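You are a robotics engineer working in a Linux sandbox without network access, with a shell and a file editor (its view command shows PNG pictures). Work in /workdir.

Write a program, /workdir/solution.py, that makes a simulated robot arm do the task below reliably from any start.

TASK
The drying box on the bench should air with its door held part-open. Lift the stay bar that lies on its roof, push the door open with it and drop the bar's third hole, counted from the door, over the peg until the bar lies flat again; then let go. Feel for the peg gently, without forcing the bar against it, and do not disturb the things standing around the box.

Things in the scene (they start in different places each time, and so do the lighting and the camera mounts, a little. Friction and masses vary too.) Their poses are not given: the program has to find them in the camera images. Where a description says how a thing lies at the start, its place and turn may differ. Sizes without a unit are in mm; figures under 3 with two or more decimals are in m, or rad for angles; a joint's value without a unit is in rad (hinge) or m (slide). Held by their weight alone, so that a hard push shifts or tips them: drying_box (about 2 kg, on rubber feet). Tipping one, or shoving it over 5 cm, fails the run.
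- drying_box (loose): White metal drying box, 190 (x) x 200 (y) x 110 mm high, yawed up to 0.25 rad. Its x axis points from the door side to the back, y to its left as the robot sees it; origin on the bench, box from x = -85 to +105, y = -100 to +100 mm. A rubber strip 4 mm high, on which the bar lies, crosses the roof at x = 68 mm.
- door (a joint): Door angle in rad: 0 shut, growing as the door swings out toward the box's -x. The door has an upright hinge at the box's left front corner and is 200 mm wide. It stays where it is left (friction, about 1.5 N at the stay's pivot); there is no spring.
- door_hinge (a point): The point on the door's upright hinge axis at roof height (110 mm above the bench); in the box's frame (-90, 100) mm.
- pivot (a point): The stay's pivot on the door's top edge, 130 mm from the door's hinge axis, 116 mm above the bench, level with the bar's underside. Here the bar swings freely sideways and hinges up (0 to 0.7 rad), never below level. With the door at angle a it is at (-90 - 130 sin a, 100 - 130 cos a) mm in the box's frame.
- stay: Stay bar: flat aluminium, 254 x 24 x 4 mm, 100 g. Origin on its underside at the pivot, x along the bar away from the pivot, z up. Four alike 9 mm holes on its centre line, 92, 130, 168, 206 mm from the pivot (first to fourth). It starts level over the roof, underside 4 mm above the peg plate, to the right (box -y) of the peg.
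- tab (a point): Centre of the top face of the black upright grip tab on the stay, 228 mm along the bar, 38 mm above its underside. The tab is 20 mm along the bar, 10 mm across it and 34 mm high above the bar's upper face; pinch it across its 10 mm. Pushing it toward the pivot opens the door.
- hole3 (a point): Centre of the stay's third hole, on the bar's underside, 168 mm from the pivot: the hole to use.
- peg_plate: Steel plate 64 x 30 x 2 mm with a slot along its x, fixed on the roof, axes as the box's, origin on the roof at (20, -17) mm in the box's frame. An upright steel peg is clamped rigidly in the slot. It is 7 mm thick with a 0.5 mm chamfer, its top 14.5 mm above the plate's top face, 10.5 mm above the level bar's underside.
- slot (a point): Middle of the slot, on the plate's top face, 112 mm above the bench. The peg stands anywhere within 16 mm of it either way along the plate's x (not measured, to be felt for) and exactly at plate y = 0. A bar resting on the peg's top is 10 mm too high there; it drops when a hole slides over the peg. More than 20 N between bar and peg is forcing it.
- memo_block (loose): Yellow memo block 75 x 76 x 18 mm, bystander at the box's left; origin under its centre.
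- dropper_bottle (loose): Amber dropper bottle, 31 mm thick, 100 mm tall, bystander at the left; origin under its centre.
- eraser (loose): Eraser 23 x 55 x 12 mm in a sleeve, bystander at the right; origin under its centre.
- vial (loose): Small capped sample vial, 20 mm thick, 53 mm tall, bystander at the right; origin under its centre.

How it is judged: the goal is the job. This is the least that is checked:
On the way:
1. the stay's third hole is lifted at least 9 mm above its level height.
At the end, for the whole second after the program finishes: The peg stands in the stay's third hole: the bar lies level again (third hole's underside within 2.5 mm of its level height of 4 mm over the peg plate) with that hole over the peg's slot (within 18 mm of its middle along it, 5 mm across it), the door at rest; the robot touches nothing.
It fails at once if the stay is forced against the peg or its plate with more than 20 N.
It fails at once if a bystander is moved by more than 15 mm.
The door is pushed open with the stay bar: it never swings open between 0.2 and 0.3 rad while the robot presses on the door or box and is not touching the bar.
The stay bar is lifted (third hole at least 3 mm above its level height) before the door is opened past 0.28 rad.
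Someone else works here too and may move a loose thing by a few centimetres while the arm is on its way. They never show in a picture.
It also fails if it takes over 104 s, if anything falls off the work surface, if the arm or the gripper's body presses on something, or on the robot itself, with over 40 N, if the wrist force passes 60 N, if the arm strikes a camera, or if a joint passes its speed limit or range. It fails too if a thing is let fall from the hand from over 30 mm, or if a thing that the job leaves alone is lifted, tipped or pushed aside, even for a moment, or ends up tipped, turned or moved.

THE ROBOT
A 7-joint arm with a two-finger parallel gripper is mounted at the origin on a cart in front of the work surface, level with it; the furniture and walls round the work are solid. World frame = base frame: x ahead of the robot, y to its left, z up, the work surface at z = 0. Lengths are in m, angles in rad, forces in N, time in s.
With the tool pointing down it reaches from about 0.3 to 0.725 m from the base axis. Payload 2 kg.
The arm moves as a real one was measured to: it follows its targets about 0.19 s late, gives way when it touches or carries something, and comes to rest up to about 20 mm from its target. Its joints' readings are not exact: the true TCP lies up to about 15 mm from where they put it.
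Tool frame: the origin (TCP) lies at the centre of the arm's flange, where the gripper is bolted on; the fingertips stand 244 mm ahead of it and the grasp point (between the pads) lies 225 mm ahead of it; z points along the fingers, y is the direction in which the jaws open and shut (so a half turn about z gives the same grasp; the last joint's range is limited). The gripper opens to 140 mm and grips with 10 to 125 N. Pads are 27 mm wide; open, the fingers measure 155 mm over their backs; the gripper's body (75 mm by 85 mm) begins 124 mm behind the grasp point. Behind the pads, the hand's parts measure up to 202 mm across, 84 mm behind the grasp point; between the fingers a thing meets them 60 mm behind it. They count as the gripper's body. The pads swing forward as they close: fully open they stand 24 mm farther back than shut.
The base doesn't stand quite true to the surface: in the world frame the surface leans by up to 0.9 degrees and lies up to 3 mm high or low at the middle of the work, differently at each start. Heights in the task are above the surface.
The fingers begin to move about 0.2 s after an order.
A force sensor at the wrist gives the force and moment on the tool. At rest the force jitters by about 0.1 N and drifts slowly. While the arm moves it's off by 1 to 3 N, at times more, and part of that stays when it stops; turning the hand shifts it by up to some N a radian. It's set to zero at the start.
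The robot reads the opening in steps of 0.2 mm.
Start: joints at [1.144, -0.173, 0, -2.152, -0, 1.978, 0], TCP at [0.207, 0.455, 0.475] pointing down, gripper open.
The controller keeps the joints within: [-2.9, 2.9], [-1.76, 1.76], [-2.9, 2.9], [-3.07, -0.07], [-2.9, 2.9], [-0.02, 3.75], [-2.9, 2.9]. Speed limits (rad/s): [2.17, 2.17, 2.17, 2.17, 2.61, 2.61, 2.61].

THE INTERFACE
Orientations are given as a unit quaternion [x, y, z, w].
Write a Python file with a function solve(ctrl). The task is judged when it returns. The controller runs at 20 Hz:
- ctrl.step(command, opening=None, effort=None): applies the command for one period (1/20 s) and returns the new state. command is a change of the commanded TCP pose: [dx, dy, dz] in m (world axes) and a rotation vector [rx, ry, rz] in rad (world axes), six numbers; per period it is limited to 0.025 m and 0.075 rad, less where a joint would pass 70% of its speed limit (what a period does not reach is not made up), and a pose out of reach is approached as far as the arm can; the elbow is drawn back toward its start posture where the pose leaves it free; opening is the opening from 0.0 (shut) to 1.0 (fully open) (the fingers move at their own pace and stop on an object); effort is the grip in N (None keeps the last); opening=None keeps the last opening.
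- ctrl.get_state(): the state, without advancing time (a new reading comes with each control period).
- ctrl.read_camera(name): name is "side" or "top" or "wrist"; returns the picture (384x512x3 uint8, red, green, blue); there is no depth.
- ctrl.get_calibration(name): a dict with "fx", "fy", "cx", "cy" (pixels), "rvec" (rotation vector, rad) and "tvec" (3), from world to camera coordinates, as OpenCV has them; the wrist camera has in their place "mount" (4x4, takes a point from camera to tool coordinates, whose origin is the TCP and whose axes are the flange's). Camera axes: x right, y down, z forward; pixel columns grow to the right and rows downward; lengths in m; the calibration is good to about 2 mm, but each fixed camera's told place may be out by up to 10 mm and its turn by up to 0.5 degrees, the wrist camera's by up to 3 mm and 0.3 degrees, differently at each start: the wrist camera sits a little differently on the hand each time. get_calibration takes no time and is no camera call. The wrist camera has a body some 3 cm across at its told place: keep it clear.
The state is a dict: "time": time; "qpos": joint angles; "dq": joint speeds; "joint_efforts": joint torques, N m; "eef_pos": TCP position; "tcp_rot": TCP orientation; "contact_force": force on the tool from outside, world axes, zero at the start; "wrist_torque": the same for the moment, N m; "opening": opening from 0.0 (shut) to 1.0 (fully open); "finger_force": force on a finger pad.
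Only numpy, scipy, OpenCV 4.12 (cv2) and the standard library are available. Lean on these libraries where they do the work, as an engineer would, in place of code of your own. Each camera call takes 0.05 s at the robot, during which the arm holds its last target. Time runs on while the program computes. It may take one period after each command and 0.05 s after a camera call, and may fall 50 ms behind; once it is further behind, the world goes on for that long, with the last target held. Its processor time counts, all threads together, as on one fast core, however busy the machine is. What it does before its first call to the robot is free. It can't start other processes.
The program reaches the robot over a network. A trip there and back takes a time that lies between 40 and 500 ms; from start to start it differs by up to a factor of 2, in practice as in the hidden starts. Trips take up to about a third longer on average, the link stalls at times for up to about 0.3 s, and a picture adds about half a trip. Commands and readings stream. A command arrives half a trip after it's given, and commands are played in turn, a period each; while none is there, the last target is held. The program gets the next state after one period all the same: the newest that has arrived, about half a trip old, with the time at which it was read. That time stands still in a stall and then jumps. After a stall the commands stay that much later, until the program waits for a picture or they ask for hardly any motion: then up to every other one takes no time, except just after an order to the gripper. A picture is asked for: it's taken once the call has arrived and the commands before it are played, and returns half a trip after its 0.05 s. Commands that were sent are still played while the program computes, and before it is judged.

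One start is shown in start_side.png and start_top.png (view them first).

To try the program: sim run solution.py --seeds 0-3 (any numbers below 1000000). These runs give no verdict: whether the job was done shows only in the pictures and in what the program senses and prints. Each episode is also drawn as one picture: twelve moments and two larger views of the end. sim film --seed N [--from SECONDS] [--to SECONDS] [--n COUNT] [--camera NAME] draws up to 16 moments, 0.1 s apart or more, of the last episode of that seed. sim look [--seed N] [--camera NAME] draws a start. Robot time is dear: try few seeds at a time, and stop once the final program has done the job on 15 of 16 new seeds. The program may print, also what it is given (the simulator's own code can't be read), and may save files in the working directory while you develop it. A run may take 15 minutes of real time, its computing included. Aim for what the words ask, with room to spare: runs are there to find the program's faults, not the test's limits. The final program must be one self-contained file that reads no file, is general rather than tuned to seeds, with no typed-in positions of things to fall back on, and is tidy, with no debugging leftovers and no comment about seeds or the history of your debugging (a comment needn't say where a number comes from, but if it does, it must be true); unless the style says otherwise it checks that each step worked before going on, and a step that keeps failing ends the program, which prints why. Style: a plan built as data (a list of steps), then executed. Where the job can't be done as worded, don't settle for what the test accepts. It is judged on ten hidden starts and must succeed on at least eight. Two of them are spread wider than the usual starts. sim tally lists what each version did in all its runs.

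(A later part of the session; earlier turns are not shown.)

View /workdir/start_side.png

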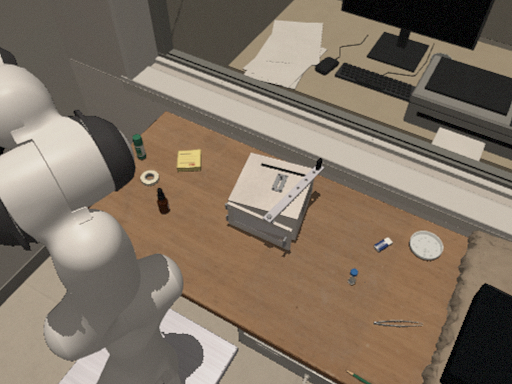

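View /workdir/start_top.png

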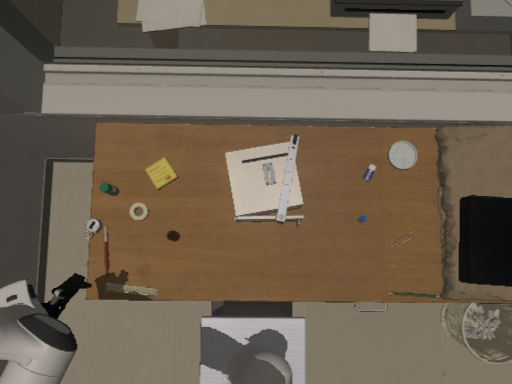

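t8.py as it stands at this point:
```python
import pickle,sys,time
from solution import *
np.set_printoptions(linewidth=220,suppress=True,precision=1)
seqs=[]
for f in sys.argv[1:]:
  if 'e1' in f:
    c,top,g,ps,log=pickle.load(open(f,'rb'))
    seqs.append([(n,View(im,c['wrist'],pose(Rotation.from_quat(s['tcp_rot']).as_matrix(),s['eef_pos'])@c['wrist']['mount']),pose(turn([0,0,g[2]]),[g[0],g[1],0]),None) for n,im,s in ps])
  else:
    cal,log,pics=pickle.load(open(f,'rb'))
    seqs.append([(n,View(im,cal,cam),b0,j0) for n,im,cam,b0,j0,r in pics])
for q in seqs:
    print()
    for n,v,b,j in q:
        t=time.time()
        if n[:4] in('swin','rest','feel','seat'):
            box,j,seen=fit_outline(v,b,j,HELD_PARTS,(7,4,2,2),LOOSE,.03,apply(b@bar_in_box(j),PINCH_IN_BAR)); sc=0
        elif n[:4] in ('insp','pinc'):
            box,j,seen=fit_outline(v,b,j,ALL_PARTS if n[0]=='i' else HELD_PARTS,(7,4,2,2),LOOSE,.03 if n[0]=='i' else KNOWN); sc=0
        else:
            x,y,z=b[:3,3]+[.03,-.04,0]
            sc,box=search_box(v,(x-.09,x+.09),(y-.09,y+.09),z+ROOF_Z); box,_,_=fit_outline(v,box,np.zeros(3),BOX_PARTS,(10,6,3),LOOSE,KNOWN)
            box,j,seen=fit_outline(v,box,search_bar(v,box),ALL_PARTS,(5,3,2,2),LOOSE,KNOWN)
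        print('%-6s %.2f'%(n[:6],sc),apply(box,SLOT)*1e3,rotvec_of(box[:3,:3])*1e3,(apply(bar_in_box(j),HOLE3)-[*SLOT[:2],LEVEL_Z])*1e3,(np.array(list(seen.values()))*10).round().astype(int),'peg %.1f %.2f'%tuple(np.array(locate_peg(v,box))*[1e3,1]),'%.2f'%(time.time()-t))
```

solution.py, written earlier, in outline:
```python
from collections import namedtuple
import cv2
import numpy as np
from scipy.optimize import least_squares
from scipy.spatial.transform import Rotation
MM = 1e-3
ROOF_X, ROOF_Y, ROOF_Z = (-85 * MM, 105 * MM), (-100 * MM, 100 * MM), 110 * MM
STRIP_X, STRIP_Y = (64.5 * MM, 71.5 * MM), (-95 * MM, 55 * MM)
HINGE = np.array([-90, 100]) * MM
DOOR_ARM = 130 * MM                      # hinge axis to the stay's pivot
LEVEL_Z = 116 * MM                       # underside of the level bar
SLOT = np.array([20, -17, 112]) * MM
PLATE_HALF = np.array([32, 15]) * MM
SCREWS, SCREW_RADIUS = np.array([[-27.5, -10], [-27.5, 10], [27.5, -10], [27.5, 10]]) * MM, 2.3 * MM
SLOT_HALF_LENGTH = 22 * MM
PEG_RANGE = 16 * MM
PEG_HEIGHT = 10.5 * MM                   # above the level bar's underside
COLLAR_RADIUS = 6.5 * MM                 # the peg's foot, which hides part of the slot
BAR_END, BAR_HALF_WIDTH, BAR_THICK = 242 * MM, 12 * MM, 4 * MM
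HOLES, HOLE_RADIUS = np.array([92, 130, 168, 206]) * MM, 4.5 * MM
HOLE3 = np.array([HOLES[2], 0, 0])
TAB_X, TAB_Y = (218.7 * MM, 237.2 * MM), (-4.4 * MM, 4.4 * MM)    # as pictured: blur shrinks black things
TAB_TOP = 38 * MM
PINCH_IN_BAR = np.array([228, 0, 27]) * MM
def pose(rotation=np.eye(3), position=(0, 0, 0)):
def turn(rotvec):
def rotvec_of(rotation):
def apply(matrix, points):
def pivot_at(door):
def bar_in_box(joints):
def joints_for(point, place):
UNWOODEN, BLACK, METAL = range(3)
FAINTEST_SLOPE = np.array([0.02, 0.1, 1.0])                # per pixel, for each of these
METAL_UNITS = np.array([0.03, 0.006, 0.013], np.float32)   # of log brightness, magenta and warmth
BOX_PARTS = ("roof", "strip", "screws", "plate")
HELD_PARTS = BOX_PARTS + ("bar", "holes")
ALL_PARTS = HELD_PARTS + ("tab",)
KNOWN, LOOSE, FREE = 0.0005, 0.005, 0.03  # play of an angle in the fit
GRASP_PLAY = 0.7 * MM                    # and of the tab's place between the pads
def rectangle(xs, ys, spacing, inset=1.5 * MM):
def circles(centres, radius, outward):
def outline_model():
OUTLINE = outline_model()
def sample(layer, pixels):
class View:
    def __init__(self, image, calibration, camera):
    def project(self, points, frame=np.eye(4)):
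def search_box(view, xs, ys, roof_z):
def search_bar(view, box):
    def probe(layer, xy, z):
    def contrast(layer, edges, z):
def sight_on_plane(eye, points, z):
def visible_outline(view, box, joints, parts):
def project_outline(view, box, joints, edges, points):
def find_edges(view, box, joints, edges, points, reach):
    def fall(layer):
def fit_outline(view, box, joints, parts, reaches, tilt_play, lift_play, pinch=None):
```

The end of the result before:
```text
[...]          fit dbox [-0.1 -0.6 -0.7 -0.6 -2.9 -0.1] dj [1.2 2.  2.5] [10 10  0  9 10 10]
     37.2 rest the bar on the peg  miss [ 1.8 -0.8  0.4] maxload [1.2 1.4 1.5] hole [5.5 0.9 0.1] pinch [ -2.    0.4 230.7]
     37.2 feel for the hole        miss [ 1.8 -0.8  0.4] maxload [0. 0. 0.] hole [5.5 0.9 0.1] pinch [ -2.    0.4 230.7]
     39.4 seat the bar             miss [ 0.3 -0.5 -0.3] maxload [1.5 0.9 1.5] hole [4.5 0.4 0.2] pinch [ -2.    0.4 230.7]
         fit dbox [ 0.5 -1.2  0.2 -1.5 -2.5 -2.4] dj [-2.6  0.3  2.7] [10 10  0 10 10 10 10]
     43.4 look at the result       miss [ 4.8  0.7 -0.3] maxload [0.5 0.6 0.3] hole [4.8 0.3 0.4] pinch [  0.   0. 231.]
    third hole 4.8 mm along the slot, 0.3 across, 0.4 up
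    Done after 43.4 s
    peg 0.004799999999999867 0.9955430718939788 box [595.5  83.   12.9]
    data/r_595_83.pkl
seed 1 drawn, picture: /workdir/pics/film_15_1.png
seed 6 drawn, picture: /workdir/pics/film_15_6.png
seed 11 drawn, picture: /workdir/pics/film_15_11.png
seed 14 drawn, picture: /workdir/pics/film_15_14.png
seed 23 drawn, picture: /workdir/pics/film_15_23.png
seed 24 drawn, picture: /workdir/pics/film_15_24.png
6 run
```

```bash
cd /workdir; sim tally | tail -20; python3 t8.py data/r_528_-114.pkl | head -5; cat > t9.py <<'E'
import pickle,sys,glob
from solution import *
o=[]
for f in sorted(glob.glob('data/r_*.pkl')):
    cal,log,pics=pickle.load(open(f,'rb'))
    if pics[0][0]!='survey': continue
    col=[]
    for n,im,cam,b0,j0,(box,j,seen) in pics[:2]:
        v=View(im,cal,cam); X,Y=np.mgrid[-34:34:.18,-17:17:.18]*MM
        t=np.nan_to_num(sample(im.astype(np.float32),v.project(SLOT+np.dstack([X,Y,0*X]),box))).astype(np.uint8)[...,::-1].copy()
        p,m=locate_peg(v,box); cv2.putText(t,'%.1f %.3f'%(p*1e3,m),(3,15),0,.5,(0,0,255),1); col.append(t)
    o.append(np.vstack(col))
cv2.imwrite('m.png',np.hstack(o[:10]))
E
python3 t9.py
```

View /workdir/m.png

View /workdir/pics/film_15_24.png

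```text
version 1, e0.py: 1 runs, on seeds 0; peak wrist force 0 N, highest fall 0 mm, largest shift of a thing to be left alone 0 mm
version 2, e1.py: 3 runs, on seeds 0,4-5; peak wrist force 1 N, highest fall 0 mm, largest shift of a thing to be left alone 0 mm
version 3, dbg.py: 1 runs, on seeds 0; peak wrist force 6 N, highest fall 0 mm, largest shift of a thing to be left alone 0 mm
version 4, dbg.py: 2 runs, on seeds 0,5; peak wrist force 3 N, highest fall 0 mm, largest shift of a thing to be left alone 0 mm
version 5, dbg.py: 2 runs, on seeds 5,15; peak wrist force 5 N, highest fall 0 mm, largest shift of a thing to be left alone 0 mm
version 6, dbg.py: 6 runs, on seeds 1,6,11,14,23-24; peak wrist force 7 N, highest fall 0 mm, largest shift of a thing to be left alone 0 mm
The program as it stands hasn't run.

survey 0.79 [ 545.6 -130.   119. ] [ -2.1 -10.4 -17. ] [ 32.5 -67.    0. ] [10 10 10  7  8  8  8] peg 1.8 0.77 0.22
hover  0.74 [ 544.1 -130.   117.7] [-11.2  -8.8 -14.1] [ 32.7 -67.    0. ] [10 10 10  3  9 10 10] peg 1.1 0.77 0.21
stradd 0.68 [ 544.2 -129.3  119. ] [ -5.2  -2.5 -12.1] [ 33.  -66.7   0. ] [10 10 10  1 10  9  8] peg -16.7 0.98 0.23
pinch  0.00 [ 544.3 -128.9  117.8] [-12.9 -15.3 -12.7] [ 32.2 -68.7   0. ] [10 10 10  1 10 10] peg -17.0 0.97 0.03
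```

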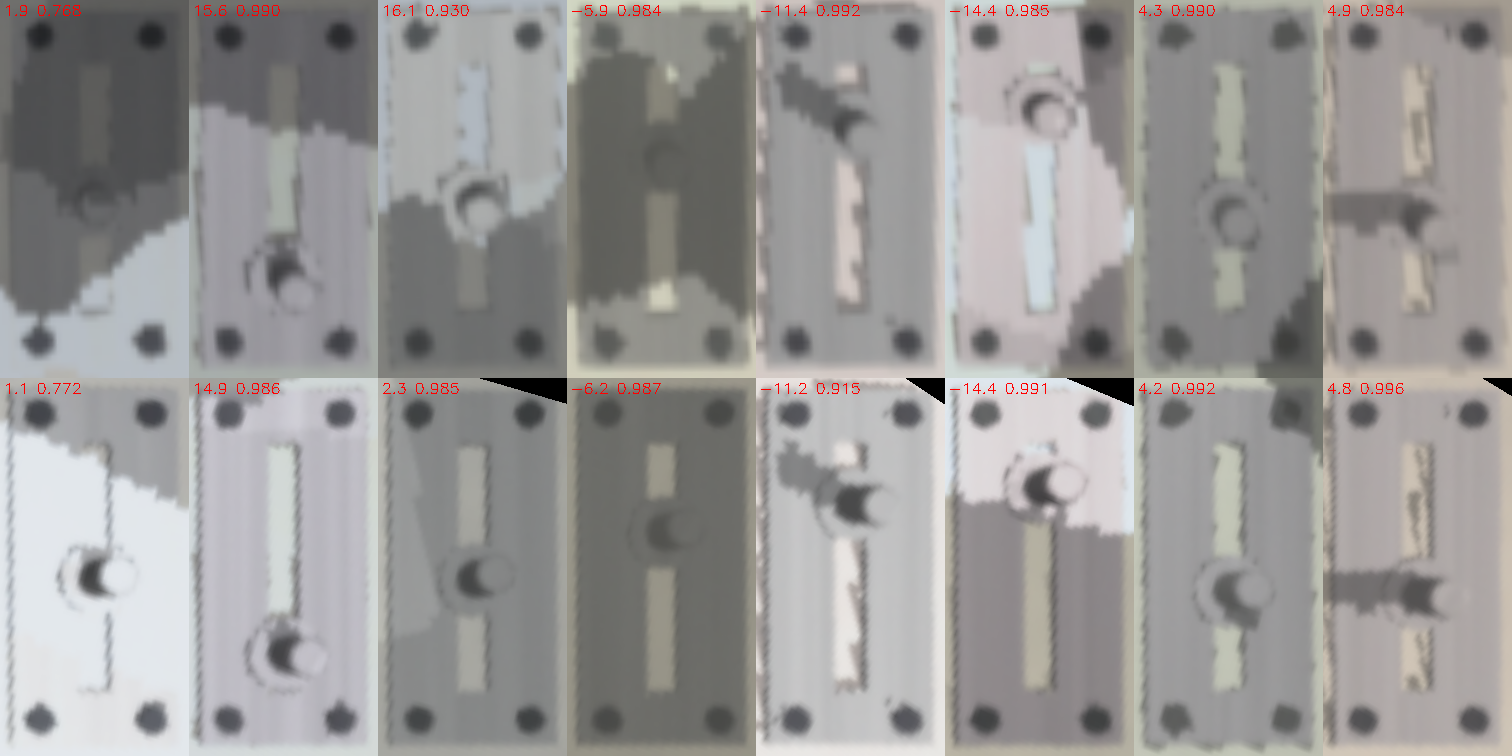

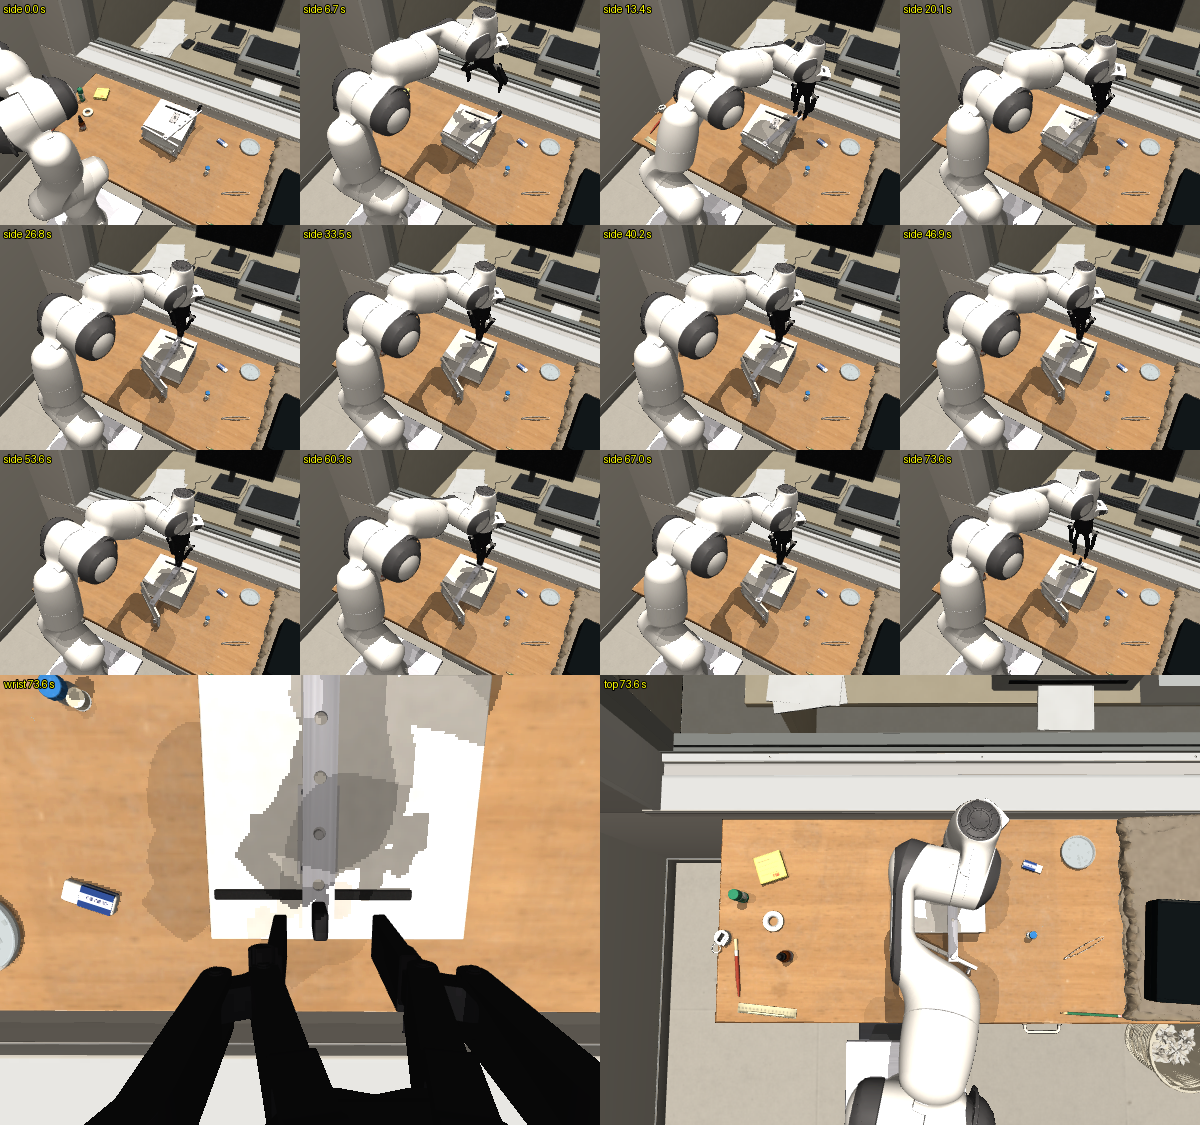

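```bash
cd /workdir; cat > t10.py <<'E'
import pickle,sys,glob
from solution import *
along = np.arange(-SLOT_HALF_LENGTH + MM, SLOT_HALF_LENGTH - MM, 0.25 * MM); places = np.arange(-PEG_RANGE - MM, PEG_RANGE + MM, 0.1 * MM)
def curves(view,box):
    def lanes(*offsets):
        grid = np.stack(np.broadcast_arrays(along, np.array(offsets)[:, None] * MM, 0.0), axis=-1)
        return sample(view.colour, view.project(SLOT + grid, box)).mean(0)
    p = lanes(-1, -0.5, 0, 0.5, 1) - lanes(-8, -7.5, 7.5, 8)
    if np.isnan(p).any(): return None
    sh=np.clip((abs(along[:, None] - places)-COLLAR_RADIUS) / (2 * MM)+.5, 0, 1); out=[]
    for P in (np.c_[p,np.ones(len(p))],p):
        out.append(1-((P@np.linalg.lstsq(P,sh,rcond=None)[0]-sh)**2).mean(0)/sh.var(0))
    return np.array(out)
for f in sorted(glob.glob('data/r_*.pkl')):
    cal,log,pics=pickle.load(open(f,'rb'))
    if pics[0][0]!='survey': continue
    C=[c for n,im,cam,b0,j0,(box,j,seen) in pics[:3] if (c:=curves(View(im,cal,cam),box)) is not None]
    print(f,'true~%.1f'%([l[-1] for l in log if l[0][:4]=='seat'][-1][0]*1e3))
    for k in (0,1):
        m=np.mean([np.maximum(c[k],0) for c in C],0)
        print('   ',' | '.join('%5.1f %.2f'%(places[c[k].argmax()]*1e3,c[k].max()) for c in C),'  mean: %5.1f %.2f'%(places[m.argmax()]*1e3,m.max()))
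E
python3 t10.py
```

```text
data/r_528_-114.pkl true~1.1
      1.9 0.77 |   1.1 0.77 | -16.9 0.98   mean:   1.6 0.78
      2.2 0.45 | -14.7 -1.25 |   1.3 0.15   mean:   1.9 0.19
data/r_543_68.pkl true~15.7
     15.6 0.99 |  14.9 0.99 |  15.2 0.99   mean:  15.4 0.99
     15.6 0.99 |  14.9 0.99 |  15.2 0.99   mean:  15.4 0.99
data/r_561_-35.pkl true~0.7
     16.1 0.93 |   2.3 0.99   mean:   2.4 0.91
      2.7 0.24 |   2.3 0.99   mean:   2.4 0.61
data/r_562_151.pkl true~-7.6
     -5.9 0.98 |  -6.2 0.99 |  -6.0 0.99   mean:  -6.1 0.99
     -5.9 0.98 |  -6.2 0.99 |  -6.0 0.99   mean:  -6.1 0.98
data/r_584_68.pkl true~-12.8
    -11.4 0.99 | -11.2 0.92   mean: -11.3 0.95
    -11.4 0.99 | -11.2 0.92   mean: -11.3 0.95
data/r_594_-92.pkl true~-15.8
    -14.4 0.98 | -14.4 0.99   mean: -14.4 0.99
    -14.4 0.98 | -14.4 0.99   mean: -14.4 0.99
data/r_595_2.pkl true~4.2
      4.3 0.99 |   4.2 0.99 |   4.4 1.00   mean:   4.3 0.99
      4.2 0.99 |   4.2 0.99 |   4.4 1.00   mean:   4.3 0.99
data/r_595_83.pkl true~4.5
      4.9 0.98 |   4.8 1.00   mean:   4.9 0.99
      5.1 0.98 |   4.8 0.99   mean:   4.9 0.99
```

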